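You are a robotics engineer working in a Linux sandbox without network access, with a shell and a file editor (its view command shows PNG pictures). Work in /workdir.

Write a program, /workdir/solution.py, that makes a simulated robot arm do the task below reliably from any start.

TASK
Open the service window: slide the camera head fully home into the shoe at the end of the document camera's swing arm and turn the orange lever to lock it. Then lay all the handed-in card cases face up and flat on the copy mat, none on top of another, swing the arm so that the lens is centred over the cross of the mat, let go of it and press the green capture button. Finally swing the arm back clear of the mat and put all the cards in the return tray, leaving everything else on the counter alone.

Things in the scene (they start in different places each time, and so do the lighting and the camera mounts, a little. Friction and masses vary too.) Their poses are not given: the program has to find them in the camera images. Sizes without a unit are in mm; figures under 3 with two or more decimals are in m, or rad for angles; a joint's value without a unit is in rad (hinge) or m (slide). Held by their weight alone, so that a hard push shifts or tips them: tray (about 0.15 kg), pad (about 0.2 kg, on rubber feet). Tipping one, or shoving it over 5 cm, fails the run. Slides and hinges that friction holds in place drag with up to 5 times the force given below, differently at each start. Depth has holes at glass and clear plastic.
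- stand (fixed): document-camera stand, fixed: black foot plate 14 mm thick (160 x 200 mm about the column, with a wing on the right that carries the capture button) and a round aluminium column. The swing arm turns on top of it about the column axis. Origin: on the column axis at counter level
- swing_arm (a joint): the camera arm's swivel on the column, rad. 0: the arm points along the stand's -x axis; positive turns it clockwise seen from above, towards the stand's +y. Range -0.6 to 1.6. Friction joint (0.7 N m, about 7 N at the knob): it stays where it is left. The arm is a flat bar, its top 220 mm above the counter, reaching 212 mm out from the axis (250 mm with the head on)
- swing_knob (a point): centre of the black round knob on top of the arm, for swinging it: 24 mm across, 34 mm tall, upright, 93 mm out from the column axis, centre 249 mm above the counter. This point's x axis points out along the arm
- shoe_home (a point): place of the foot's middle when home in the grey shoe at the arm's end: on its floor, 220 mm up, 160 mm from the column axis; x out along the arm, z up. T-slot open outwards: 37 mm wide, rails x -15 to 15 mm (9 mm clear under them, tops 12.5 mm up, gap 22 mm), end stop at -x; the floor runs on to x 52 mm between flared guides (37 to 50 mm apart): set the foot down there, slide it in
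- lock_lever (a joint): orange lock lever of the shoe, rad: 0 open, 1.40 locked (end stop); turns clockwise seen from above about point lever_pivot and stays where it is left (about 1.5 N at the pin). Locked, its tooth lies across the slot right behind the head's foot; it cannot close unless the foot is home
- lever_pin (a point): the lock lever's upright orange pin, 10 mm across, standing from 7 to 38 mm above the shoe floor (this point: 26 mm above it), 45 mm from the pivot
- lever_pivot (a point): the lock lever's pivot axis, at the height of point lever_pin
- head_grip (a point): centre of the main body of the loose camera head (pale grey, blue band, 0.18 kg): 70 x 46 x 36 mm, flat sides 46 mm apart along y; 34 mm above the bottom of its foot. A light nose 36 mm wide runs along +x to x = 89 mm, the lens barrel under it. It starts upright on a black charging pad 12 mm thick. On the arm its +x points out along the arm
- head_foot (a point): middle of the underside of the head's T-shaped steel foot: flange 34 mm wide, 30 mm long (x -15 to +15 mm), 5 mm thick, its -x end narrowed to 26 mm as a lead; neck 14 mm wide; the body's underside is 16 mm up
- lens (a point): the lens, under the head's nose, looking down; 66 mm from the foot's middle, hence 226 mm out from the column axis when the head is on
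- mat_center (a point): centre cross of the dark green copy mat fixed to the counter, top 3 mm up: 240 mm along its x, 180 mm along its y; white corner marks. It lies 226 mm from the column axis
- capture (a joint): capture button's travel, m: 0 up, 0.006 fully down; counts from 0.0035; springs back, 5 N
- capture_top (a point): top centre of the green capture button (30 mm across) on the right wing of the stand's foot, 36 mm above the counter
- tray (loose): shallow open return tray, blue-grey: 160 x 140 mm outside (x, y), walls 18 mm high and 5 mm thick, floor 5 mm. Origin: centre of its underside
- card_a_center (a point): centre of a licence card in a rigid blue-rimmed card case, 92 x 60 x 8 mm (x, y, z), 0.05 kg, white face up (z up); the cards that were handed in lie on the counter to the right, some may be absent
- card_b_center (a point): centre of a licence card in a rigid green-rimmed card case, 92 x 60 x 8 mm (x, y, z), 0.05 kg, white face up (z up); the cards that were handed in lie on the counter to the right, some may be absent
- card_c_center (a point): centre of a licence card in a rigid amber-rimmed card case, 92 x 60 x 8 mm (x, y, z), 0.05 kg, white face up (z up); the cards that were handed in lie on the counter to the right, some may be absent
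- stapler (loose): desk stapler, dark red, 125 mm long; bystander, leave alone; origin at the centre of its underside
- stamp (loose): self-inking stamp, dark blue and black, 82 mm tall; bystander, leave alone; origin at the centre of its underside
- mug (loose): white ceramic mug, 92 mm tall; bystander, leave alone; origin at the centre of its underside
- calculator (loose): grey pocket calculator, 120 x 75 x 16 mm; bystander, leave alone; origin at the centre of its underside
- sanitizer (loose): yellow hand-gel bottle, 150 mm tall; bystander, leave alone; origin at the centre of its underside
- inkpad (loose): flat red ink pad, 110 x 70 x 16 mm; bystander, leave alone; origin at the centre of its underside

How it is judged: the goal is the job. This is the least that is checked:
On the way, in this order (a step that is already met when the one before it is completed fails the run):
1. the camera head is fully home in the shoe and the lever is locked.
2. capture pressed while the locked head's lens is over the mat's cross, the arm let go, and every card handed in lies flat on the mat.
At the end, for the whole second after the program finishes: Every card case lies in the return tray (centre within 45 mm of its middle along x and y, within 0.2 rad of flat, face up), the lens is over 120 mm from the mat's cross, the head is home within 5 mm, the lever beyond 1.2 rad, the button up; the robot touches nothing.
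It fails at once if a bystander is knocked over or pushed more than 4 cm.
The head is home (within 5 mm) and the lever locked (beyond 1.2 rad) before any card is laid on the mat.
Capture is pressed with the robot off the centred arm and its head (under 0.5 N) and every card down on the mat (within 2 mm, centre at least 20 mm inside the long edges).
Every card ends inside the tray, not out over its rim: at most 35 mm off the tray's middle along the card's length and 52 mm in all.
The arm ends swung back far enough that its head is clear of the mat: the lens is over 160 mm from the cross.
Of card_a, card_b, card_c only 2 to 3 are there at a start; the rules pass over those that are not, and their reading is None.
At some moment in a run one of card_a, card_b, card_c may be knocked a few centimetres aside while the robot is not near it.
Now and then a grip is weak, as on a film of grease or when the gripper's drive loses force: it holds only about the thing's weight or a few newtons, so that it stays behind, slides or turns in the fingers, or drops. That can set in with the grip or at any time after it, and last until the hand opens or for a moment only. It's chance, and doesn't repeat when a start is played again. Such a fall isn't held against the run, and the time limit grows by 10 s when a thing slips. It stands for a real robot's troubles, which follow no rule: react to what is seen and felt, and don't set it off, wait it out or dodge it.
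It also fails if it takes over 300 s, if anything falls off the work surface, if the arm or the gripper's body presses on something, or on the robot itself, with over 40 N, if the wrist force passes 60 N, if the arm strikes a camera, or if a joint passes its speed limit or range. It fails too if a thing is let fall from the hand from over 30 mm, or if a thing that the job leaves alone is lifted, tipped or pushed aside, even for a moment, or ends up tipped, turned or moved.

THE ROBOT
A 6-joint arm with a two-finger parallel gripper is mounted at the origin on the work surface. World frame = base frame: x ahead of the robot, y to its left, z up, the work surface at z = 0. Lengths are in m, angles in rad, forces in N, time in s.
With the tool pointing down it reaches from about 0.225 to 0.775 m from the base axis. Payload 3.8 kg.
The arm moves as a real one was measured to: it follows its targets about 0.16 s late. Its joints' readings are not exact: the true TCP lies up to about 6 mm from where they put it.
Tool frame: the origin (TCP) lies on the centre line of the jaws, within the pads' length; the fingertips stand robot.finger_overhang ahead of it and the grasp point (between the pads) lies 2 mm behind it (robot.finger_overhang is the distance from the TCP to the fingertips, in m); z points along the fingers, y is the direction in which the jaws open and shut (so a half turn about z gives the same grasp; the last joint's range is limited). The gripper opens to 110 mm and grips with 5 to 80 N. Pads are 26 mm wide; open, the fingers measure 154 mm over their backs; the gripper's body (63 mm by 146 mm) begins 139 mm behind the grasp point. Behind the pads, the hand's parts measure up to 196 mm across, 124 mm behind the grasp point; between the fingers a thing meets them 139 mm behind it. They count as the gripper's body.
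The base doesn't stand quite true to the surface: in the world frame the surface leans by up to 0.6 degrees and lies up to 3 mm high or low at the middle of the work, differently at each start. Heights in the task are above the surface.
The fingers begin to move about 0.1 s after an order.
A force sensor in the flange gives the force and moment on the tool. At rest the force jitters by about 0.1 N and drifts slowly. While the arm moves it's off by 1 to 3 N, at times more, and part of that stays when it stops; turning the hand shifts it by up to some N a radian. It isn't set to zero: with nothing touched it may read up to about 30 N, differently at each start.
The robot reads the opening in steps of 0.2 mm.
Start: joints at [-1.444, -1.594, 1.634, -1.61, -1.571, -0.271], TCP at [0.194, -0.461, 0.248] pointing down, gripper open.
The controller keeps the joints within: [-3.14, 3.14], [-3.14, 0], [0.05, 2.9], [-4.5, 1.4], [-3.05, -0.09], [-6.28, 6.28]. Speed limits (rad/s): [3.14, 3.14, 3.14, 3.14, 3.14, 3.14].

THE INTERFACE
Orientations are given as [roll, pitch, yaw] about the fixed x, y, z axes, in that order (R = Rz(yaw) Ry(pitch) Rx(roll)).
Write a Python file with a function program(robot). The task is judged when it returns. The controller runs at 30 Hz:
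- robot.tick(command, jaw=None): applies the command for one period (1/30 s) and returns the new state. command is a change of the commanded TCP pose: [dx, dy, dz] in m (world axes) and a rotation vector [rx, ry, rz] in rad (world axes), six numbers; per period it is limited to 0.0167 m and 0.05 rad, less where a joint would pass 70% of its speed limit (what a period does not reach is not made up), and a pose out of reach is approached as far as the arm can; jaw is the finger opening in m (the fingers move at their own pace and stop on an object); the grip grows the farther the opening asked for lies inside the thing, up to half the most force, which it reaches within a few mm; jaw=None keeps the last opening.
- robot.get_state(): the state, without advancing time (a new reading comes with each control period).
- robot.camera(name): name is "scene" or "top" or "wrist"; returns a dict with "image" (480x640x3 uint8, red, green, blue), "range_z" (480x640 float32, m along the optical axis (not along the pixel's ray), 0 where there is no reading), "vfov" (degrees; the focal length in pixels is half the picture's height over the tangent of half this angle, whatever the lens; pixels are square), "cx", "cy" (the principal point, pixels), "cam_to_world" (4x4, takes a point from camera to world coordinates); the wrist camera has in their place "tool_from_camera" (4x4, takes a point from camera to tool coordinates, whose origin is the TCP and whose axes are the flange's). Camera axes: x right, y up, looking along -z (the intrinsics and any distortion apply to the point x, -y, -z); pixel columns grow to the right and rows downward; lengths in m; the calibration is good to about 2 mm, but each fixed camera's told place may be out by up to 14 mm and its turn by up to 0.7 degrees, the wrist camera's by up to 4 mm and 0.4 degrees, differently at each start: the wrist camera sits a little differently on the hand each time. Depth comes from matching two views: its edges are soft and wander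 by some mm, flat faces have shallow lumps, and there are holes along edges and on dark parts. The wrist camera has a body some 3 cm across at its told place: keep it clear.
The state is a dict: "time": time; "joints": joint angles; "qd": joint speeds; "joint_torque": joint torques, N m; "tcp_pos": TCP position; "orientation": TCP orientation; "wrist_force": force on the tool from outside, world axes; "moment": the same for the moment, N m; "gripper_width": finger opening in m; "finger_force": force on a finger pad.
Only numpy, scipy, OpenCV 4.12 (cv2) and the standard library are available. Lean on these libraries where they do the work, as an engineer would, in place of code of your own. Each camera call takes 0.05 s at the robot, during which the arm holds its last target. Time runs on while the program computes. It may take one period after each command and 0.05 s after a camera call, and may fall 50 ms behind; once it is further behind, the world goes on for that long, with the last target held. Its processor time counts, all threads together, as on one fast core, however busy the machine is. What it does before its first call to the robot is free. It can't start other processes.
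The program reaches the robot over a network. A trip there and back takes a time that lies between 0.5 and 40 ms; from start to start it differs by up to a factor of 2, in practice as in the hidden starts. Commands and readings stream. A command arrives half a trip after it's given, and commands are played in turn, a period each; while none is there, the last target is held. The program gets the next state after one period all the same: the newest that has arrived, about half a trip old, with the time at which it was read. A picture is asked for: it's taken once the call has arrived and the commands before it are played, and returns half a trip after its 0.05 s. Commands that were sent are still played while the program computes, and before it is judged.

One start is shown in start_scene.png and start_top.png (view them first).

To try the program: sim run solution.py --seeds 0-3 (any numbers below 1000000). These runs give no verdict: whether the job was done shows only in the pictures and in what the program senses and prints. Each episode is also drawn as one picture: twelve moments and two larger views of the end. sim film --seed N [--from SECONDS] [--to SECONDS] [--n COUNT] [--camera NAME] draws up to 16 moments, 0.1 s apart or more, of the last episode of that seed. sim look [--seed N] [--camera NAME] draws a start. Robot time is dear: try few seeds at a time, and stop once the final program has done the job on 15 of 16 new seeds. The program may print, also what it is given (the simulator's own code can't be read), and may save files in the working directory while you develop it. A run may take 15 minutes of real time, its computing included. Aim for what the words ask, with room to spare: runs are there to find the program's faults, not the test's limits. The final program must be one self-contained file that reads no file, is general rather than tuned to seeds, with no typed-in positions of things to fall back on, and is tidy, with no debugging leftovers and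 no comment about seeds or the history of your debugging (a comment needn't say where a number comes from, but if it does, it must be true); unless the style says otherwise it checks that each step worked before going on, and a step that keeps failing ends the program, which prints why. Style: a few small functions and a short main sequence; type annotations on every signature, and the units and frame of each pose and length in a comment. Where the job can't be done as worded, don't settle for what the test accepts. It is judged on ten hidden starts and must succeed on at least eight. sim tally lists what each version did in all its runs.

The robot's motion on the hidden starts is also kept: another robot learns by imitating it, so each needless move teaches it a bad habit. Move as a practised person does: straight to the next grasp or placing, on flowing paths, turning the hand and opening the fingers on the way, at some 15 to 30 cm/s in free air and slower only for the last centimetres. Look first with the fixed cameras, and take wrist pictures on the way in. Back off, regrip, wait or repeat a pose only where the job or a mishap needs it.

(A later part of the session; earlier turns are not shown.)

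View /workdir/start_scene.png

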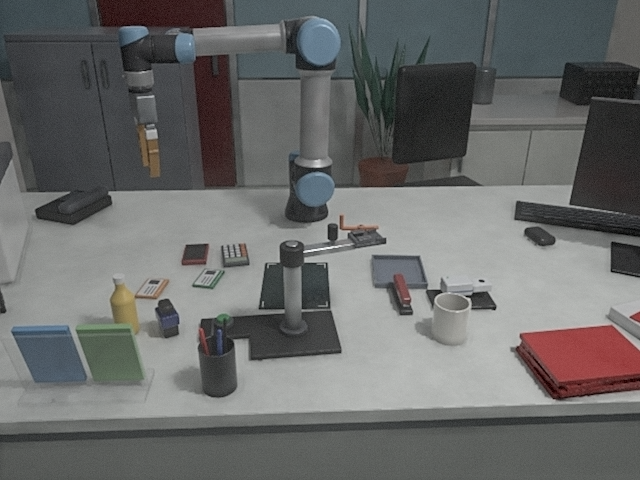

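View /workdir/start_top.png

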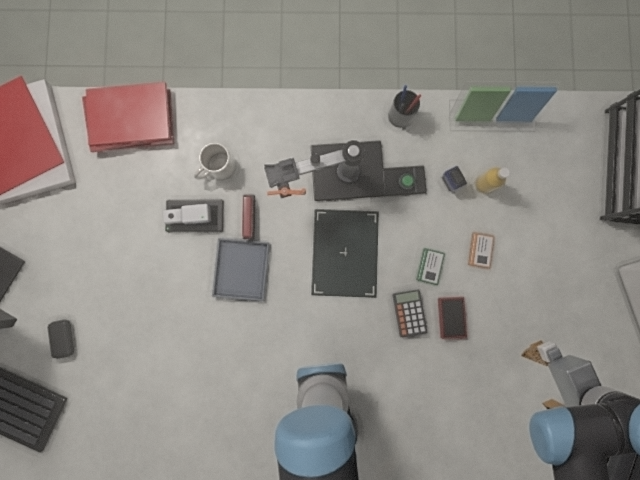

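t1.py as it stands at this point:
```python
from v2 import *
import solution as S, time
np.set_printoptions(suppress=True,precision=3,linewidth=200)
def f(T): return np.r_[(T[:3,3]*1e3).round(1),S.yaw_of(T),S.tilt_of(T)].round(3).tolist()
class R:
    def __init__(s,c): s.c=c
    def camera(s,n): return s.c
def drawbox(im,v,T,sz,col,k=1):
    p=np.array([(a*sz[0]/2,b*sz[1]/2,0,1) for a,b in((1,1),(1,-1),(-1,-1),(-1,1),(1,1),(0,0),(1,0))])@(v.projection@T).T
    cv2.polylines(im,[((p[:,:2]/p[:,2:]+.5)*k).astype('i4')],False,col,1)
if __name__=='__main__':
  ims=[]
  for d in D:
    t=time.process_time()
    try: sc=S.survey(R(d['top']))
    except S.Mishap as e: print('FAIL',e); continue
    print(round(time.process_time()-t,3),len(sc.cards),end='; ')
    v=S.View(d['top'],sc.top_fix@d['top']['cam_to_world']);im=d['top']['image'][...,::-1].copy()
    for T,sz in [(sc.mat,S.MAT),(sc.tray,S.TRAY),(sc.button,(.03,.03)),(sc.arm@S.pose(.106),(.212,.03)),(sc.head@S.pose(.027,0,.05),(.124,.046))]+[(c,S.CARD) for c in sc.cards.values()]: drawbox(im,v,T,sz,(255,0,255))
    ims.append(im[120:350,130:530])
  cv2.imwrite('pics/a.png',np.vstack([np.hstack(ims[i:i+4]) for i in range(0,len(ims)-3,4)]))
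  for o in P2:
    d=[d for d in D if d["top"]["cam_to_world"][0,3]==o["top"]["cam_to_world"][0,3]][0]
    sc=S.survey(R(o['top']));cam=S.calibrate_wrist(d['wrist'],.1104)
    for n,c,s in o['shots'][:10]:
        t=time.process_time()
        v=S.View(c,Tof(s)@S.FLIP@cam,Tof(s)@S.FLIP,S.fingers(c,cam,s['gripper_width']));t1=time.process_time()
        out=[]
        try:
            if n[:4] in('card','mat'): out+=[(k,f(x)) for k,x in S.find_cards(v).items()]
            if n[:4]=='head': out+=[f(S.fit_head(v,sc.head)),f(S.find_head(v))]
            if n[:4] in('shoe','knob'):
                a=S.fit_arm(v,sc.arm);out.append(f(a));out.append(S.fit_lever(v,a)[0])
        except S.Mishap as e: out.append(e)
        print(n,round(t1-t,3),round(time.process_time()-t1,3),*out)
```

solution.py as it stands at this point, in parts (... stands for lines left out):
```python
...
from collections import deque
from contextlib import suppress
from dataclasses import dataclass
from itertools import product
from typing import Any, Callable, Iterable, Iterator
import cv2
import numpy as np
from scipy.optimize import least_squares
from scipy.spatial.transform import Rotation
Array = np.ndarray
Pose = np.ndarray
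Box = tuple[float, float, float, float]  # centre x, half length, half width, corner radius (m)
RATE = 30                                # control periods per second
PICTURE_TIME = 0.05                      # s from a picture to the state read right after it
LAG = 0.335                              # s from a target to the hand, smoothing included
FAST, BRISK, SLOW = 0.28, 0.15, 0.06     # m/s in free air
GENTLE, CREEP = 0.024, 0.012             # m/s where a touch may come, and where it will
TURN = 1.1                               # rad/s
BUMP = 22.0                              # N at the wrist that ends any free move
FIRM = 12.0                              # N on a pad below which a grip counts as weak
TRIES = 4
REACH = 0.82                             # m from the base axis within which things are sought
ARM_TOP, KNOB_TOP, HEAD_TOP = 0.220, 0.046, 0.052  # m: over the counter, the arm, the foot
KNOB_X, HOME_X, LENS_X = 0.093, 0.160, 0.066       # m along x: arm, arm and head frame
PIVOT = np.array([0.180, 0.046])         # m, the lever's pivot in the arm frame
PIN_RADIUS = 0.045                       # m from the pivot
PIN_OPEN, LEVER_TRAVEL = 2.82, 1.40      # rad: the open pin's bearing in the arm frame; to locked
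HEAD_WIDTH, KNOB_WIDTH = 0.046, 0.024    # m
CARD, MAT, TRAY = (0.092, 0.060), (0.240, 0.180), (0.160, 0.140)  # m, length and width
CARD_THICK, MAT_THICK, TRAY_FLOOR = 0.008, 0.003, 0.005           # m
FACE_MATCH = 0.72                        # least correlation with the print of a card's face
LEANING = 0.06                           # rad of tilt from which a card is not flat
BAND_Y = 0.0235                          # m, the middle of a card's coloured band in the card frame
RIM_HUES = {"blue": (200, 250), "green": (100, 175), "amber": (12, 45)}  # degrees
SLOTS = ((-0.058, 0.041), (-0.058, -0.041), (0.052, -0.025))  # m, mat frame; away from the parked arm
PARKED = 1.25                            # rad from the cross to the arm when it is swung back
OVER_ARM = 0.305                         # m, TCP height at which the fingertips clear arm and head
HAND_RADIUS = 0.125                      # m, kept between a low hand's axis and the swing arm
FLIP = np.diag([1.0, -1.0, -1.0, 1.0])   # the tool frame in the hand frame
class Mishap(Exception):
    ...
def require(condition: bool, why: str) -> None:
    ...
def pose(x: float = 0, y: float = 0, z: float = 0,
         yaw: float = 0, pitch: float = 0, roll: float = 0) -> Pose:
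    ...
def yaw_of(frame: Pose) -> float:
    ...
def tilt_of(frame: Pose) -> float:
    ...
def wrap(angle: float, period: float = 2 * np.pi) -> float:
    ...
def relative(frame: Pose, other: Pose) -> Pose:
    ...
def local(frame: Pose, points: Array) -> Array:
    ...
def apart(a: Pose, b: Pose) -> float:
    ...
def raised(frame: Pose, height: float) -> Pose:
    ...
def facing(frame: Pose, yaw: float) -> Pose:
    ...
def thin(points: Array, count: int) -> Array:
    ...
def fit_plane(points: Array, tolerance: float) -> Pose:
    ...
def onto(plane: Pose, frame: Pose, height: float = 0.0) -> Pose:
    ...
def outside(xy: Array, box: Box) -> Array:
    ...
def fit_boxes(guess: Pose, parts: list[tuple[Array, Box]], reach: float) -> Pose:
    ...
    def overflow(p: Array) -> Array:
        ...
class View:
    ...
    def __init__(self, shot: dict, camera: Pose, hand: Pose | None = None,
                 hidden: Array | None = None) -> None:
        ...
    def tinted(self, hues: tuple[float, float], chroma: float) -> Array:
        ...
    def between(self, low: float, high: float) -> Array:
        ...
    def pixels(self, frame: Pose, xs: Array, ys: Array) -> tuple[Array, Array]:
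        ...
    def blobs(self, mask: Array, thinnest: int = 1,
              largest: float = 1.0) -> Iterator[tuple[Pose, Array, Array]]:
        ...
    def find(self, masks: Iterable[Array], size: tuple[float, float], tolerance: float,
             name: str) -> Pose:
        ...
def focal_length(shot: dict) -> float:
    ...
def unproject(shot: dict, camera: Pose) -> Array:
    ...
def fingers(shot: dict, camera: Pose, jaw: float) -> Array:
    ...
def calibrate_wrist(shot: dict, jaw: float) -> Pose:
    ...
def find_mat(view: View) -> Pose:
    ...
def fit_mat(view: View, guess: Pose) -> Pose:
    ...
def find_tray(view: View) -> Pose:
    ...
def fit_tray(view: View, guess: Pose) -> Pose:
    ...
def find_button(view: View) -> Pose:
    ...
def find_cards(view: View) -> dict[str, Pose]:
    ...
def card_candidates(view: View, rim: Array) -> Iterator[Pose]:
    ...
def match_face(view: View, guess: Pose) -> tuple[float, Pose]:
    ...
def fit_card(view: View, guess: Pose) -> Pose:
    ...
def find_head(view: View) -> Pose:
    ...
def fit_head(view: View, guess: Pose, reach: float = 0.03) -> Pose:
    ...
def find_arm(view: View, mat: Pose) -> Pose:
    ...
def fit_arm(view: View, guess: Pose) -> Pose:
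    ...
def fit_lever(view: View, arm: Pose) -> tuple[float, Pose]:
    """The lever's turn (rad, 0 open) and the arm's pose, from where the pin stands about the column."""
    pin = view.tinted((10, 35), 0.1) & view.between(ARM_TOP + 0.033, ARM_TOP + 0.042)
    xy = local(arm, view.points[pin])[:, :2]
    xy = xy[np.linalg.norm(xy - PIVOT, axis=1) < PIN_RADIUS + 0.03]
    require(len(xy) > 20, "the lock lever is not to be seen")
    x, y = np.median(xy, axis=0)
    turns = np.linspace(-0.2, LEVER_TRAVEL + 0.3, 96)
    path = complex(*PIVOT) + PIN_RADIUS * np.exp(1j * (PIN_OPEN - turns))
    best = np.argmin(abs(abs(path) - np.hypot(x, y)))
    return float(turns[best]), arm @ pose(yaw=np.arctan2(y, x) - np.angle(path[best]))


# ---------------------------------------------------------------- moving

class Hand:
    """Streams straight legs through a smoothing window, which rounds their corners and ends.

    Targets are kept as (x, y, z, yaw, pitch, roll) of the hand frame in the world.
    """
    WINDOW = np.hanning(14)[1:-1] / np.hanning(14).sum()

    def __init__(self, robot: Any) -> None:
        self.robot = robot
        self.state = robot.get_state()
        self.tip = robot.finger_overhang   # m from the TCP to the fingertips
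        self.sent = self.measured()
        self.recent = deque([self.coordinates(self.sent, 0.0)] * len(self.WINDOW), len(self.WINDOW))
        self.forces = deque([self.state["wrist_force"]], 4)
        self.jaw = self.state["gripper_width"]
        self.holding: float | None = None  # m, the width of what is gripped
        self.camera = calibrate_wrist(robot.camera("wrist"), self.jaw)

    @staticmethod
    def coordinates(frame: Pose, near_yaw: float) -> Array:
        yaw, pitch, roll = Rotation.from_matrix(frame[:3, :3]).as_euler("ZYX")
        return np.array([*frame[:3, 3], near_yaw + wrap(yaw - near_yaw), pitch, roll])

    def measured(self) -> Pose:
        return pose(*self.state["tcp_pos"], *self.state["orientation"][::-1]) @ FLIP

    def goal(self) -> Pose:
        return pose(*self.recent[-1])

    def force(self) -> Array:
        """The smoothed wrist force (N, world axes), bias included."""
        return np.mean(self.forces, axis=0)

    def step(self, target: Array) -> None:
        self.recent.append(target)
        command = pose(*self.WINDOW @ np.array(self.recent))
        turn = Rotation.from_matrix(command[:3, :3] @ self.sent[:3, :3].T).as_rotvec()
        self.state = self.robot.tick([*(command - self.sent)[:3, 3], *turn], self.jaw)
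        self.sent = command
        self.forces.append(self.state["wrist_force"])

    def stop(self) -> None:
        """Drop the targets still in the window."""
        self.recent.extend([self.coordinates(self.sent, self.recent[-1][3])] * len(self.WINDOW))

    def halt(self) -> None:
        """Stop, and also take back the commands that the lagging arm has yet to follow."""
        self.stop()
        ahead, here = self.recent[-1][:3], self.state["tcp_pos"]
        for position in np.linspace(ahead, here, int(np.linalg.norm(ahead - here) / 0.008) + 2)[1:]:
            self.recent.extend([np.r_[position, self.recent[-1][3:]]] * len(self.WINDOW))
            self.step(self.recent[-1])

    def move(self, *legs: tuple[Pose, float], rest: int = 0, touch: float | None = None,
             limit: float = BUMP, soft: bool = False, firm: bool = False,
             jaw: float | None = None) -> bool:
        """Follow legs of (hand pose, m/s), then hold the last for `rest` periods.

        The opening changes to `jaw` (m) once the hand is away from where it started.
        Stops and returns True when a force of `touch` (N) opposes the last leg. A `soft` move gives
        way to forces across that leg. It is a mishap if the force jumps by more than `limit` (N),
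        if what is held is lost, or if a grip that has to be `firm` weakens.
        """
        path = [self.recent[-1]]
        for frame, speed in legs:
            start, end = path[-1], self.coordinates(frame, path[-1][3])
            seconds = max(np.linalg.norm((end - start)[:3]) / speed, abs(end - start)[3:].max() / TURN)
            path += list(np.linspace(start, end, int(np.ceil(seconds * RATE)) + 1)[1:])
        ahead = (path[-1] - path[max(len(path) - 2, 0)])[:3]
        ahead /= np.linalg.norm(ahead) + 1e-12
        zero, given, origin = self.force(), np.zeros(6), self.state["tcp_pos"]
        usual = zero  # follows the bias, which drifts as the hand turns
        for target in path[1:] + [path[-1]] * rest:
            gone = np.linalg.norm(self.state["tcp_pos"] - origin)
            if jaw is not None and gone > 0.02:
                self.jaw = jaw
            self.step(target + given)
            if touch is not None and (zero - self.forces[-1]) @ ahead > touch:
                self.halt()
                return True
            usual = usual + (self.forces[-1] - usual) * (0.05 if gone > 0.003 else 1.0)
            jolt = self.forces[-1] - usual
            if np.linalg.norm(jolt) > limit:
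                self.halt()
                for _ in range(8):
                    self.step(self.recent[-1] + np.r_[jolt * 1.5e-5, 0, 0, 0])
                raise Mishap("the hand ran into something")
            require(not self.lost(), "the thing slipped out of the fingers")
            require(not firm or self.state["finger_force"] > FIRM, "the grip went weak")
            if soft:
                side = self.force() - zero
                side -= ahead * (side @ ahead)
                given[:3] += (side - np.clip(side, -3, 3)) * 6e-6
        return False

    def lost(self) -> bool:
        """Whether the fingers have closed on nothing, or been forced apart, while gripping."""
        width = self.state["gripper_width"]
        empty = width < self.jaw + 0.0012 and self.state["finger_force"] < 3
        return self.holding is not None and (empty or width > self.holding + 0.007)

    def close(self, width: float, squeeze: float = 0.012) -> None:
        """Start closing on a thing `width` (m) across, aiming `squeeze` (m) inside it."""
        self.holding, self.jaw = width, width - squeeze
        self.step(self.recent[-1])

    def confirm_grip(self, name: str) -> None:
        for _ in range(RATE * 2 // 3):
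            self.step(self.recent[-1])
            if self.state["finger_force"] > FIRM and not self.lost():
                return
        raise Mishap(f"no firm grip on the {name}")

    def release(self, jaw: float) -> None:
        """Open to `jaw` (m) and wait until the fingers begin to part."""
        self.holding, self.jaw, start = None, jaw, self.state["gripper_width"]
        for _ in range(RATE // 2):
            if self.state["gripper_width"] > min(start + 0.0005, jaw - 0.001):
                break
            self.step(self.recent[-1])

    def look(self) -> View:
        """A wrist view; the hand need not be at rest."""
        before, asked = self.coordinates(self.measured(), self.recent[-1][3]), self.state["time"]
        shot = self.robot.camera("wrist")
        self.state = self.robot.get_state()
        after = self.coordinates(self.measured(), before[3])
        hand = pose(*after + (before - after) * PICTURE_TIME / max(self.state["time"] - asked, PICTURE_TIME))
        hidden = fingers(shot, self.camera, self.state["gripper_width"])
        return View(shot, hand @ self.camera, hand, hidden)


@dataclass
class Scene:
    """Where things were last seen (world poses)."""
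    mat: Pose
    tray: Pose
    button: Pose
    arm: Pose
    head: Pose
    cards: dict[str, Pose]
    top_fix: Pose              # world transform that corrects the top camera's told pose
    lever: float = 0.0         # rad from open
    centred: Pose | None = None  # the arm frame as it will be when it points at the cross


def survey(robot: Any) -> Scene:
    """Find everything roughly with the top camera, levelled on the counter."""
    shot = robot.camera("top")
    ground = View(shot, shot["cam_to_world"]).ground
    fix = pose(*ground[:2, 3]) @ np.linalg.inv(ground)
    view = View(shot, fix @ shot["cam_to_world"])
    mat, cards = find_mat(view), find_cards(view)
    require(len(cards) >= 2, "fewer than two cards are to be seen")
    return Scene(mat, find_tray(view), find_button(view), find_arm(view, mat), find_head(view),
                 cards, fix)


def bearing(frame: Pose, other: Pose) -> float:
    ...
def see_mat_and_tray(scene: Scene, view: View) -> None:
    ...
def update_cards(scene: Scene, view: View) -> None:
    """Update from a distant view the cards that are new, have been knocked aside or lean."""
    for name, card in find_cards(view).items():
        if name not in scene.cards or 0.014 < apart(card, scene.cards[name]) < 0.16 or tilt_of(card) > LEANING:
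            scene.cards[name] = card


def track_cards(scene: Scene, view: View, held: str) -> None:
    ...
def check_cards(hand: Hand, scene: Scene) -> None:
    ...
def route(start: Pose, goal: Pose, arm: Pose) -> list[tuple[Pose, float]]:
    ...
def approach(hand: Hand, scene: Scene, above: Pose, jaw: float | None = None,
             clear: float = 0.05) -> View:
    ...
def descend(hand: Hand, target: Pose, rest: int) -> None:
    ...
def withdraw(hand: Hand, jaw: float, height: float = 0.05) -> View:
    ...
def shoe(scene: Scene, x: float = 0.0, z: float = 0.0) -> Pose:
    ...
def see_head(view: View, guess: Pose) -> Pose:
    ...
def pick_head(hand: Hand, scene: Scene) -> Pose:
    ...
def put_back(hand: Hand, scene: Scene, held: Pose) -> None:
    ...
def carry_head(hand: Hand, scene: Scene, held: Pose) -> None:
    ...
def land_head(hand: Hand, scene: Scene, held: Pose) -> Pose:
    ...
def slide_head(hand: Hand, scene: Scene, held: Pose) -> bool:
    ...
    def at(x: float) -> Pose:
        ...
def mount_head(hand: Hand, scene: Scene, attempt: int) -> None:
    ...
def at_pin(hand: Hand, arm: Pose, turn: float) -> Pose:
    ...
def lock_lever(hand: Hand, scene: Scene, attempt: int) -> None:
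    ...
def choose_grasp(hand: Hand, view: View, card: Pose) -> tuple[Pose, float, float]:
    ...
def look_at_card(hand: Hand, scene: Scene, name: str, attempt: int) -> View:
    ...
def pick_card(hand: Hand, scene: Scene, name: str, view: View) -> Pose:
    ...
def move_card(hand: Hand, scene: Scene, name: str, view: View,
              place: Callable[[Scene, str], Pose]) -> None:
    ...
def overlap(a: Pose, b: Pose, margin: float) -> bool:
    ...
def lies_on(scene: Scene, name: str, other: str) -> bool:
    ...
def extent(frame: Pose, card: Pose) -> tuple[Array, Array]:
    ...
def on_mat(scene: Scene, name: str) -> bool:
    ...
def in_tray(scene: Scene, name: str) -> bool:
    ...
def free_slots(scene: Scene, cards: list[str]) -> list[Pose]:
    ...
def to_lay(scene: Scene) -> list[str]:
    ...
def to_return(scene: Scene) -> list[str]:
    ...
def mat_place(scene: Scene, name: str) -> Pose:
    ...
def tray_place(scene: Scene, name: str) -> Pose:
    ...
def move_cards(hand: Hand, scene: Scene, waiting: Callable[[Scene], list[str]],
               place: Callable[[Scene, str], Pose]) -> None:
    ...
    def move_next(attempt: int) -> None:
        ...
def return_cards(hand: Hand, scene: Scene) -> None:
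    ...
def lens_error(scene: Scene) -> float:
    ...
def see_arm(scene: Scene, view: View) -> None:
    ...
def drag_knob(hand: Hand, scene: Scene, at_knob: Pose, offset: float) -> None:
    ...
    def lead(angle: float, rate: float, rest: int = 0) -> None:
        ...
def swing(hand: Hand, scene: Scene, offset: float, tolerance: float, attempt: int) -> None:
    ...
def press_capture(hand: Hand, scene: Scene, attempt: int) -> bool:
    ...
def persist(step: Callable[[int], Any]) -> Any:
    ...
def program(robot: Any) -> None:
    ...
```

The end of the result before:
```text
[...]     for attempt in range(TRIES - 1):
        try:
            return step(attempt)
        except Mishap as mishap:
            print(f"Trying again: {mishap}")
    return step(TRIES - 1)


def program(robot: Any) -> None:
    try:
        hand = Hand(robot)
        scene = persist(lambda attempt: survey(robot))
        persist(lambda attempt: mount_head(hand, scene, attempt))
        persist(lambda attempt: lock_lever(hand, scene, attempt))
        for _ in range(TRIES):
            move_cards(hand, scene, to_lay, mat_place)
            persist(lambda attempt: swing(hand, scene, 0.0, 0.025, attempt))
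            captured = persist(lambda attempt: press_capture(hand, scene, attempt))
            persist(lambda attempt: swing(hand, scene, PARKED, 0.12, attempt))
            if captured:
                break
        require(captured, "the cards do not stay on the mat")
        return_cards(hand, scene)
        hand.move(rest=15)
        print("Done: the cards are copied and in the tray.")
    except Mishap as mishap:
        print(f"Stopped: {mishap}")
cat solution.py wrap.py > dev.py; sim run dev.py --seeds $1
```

```bash
cd /workdir && python3 - <<'E'
s=open('solution.py').read()
old="""        if name not in scene.cards or 0.014 < apart(card, scene.cards[name]) < 0.16 or tilt_of(card) > LEANING:
            scene.cards[name] = card
"""
new="""        known = scene.cards.get(name)
        if known is None or 0.014 < apart(card, known) < 0.16 or tilt_of(card) > LEANING:
            scene.cards[name] = card
"""
assert old in s
s=s.replace(old,new)
old=s[s.index("    top_fix: Pose   "):s.index("def survey")]
new='''    top_fix: Pose                # world transform that corrects the top camera's told pose
    lever: float = 0.0           # rad from open
    centred: Pose | None = None  # the arm frame as it will be when it points at the cross


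'''
s=s.replace(old,new)
open('solution.py','w').write(s)
E
awk 'length>110' solution.py; python3 -c "import solution" && sim run solution.py --seeds 100-103
```

```text
seed 100: ran (67.57 s, 0.33 s of it while the program computed)
  peaks (forces smoothed over 0.04 s; joint_speed as a share of its limit): {'wrist_N': 21.72, 'joint_speed': 0.4}
  printed:
    Trying again: the thing slipped out of the fingers
    Done: the cards are copied and in the tray.
seed 101: ran (75.28 s, 0.6 s of it while the program computed)
  peaks (forces smoothed over 0.04 s; joint_speed as a share of its limit): {'wrist_N': 17.86, 'joint_speed': 0.41}
  printed:
    Trying again: the thing slipped out of the fingers
    Done: the cards are copied and in the tray.
seed 102: ran (60.7 s, 0.41 s of it while the program computed)
  peaks (forces smoothed over 0.04 s; joint_speed as a share of its limit): {'wrist_N': 20.55, 'joint_speed': 0.39}
  printed:
    Done: the cards are copied and in the tray.
seed 103: ran (98.38 s, 0.87 s of it while the program computed)
  peaks (forces smoothed over 0.04 s; joint_speed as a share of its limit): {'wrist_N': 35.3, 'joint_speed': 0.45}
  printed:
    Trying again: the thing slipped out of the fingers
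    Stopped: the cards do not stay on the mat
seed 100 drawn, picture: /workdir/pics/film_50_100.png
seed 101 drawn, picture: /workdir/pics/film_50_101.png
seed 102 drawn, picture: /workdir/pics/film_50_102.png
seed 103 drawn, picture: /workdir/pics/film_50_103.png
4 run
```

View /workdir/pics/film_50_103.png

```bash
cd /workdir && cat wrap.py; cat sh.py; sim tally | tail -20
```

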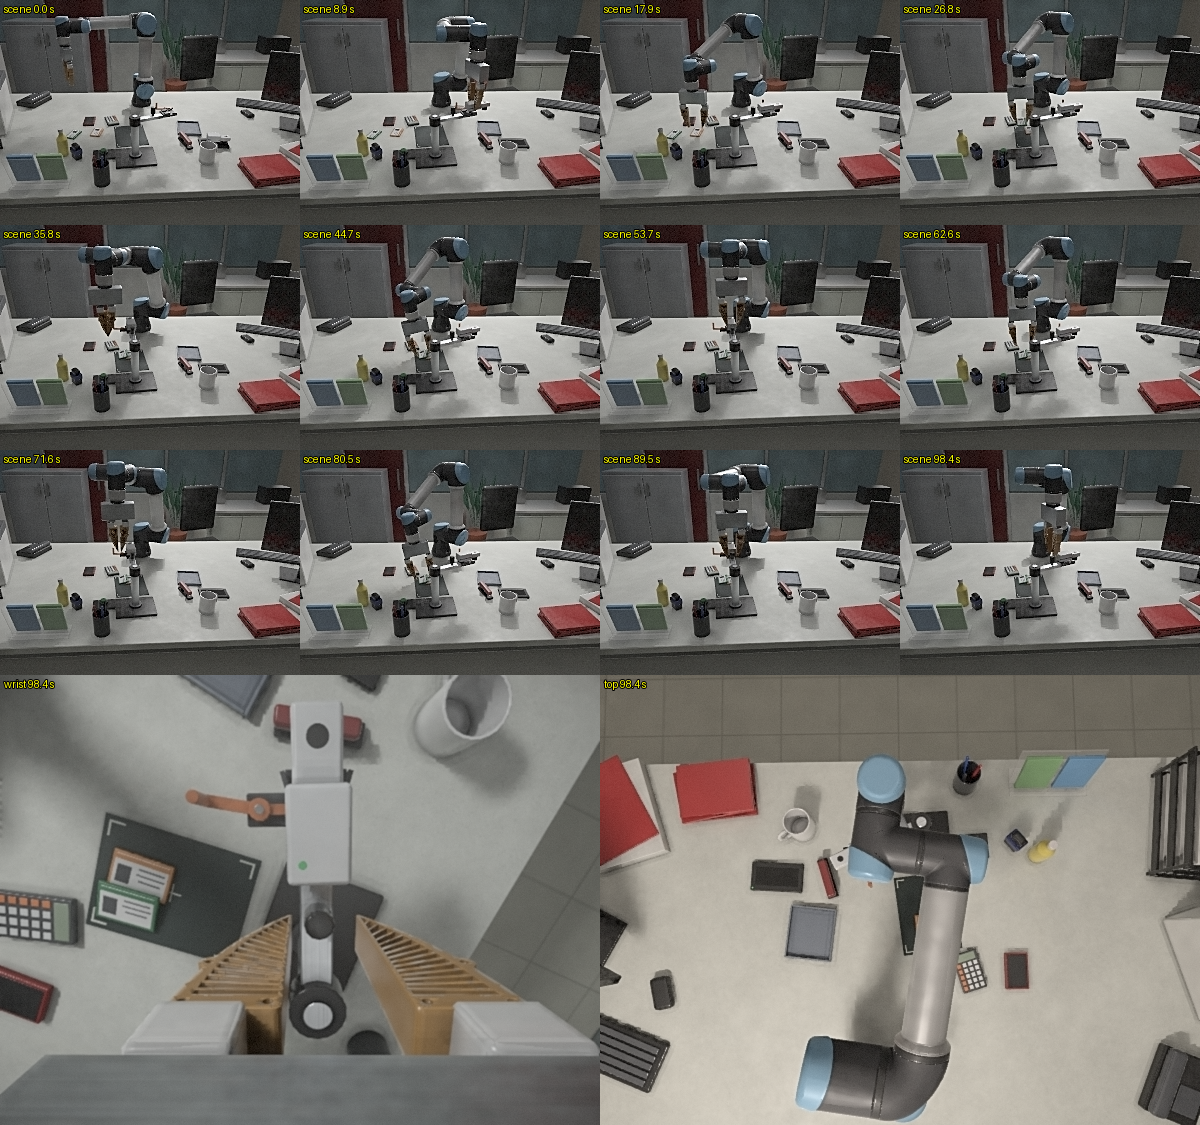

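```text


# ======== development recorder
import pickle as _p, traceback as _tb, sys as _sys
_program=program
class _Rec:
    def __init__(s,r): s.r=r; s.finger_overhang=r.finger_overhang; s.log=[]; s.shots=[]
    def get_state(s): return s.r.get_state()
    def tick(s,c,j=None):
        st=s.r.tick(c,j); s.log.append((c,j,st)); return st
    def camera(s,n):
        a=s.r.get_state(); c=s.r.camera(n); s.shots.append((n,c,a,s.r.get_state())); return c
_REC=None
def _f(T): return np.r_[(T[:3,3]*1e3).round(1),yaw_of(T),tilt_of(T)].round(3).tolist()
_EV=[]
def _say(*a):
    st=_REC.r.get_state(); _EV.append(' '.join(map(str,('%6.2f'%st['time'],)+a)))
def _trace(name,show):
    fn=globals()[name]
    def w(*a,**k):
        try: r=fn(*a,**k)
        except Mishap as m:
            _say(name,'MISHAP',m); raise
        _say(name,show(r,a)); return r
    globals()[name]=w
_trace('fit_head',lambda r,a:_f(r)); _trace('fit_arm',lambda r,a:_f(r)); _trace('fit_mat',lambda r,a:_f(r));_trace('fit_tray',lambda r,a:(_f(r),_f(a[1])));_trace('track_cards',lambda r,a:{k:_f(v)[:2] for k,v in a[0].cards.items()})
_trace('find_cards',lambda r,a:('wrist' if a[0].close else 'top',{k:_f(v) for k,v in r.items()}))
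_trace('fit_lever',lambda r,a:(round(r[0],3),_f(r[1]))); _trace('find_button',lambda r,a:_f(r))
_trace('land_head',lambda r,a:_f(r)); _trace('carry_head',lambda r,a:'');_trace('slide_head',lambda r,a:(r,_f(relative(shoe(a[1]),a[1].head)))); _trace('mount_head',lambda r,a:_f(relative(shoe(a[1]),a[1].head)))
_trace('lock_lever',lambda r,a:round(a[1].lever,3)); _trace('swing',lambda r,a:'lens off %.1f mm'%(226*(lens_error(a[1])-a[2])))
_trace('move_card',lambda r,a:(a[2],_f(a[1].cards[a[2]]))); _trace('press_capture',lambda r,a:r)
_trace('look_at_card',lambda r,a:a[2]);_trace('choose_grasp',lambda r,a:(_f(relative(a[2],r[0])),r[1:]))
def program(robot):
    global _REC
    _REC=_Rec(robot)
    try: _program(_REC)
    except Exception: print(_tb.format_exc())
    finally:
        key='%.4f'%[c for n,c,a,b in _REC.shots if n=='top'][0]['cam_to_world'][0,3]
        print('KEY',key,[e.split(None,2)[2][:40] for e in _EV if e.split()[1] in('mount_head','swing','lock_lever')],[e[:70] for e in _EV if 'MISHAP' in e][:6],[e.split()[0]+e.split()[2] for e in _EV if 'move_card' in e])
        open(f'runs/{key}.txt','w').write('\n'.join(_EV)+'\n')
        _p.dump(_REC.log,open(f'runs/{key}.log','wb'))
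        for i in range(0,len(_REC.shots),25): _p.dump(_REC.shots[i:i+25],open(f'runs/{key}.{i//25}.shots','wb'))
import sys,pickle,cv2,numpy as np
import rd;o=rd.load(sys.argv[1]);t0,t1=float(sys.argv[2]),float(sys.argv[3]);cams=sys.argv[4] if len(sys.argv)>4 else 'wrist'
ims=[]
for n,c,a,b in o['shots']:
    if t0<=a['time']<=t1 and n in cams:
        im=c['image'][...,::-1].copy();cv2.putText(im,'%.2f'%a['time'],(5,470),0,.8,(0,255,255),2);ims.append(im)
while len(ims)%3: ims.append(0*ims[0])
im=np.vstack([np.hstack(ims[i:i+3]) for i in range(0,len(ims),3)])
if len(ims)>6: im=cv2.resize(im,None,fx=.7,fy=.7,interpolation=cv2.INTER_AREA)
cv2.imwrite('pics/a.png',im)
versions 1-5: 24 runs
version 6, dev.py: 1 runs, on seeds 0; peak wrist force 22 N, highest fall 0 mm, largest shift of a thing to be left alone 0 mm
version 7, dev.py: 4 runs, on seeds 1-4; peak wrist force 61 N, highest fall 0 mm, largest shift of a thing to be left alone 0 mm
version 8, dev.py: 3 runs, on seeds 2-4; peak wrist force 25 N, highest fall 0 mm, largest shift of a thing to be left alone 0 mm
version 9, dev.py: 4 runs, on seeds 5-8; peak wrist force 20 N, highest fall 0 mm, largest shift of a thing to be left alone 0 mm
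version 10, dev.py: 4 runs, on seeds 9-12; peak wrist force 25 N, highest fall 38 mm, largest shift of a thing to be left alone 0 mm
version 11, dev2.py: 1 runs, on seeds 9; peak wrist force 26 N, highest fall 0 mm, largest shift of a thing to be left alone 0 mm
version 12, dev_3.py: 1 runs, on seeds 3; peak wrist force 12 N, highest fall 0 mm, largest shift of a thing to be left alone 0 mm
version 13, dev_5.py: 1 runs, on seeds 5; peak wrist force 6 N, highest fall 0 mm, largest shift of a thing to be left alone 0 mm
version 14, dev_6.py: 1 runs, on seeds 6; peak wrist force 5 N, highest fall 0 mm, largest shift of a thing to be left alone 0 mm
version 15, dev_7.py: 1 runs, on seeds 7; peak wrist force 8 N, highest fall 0 mm, largest shift of a thing to be left alone 0 mm
version 16, dev_a.py: 1 runs, on seeds 11; peak wrist force 16 N, highest fall 0 mm, largest shift of a thing to be left alone 0 mm
version 17, solution.py as it stands: 4 runs, on seeds 100-103; peak wrist force 35 N, highest fall 0 mm, largest shift of a thing to be left alone 0 mm
```

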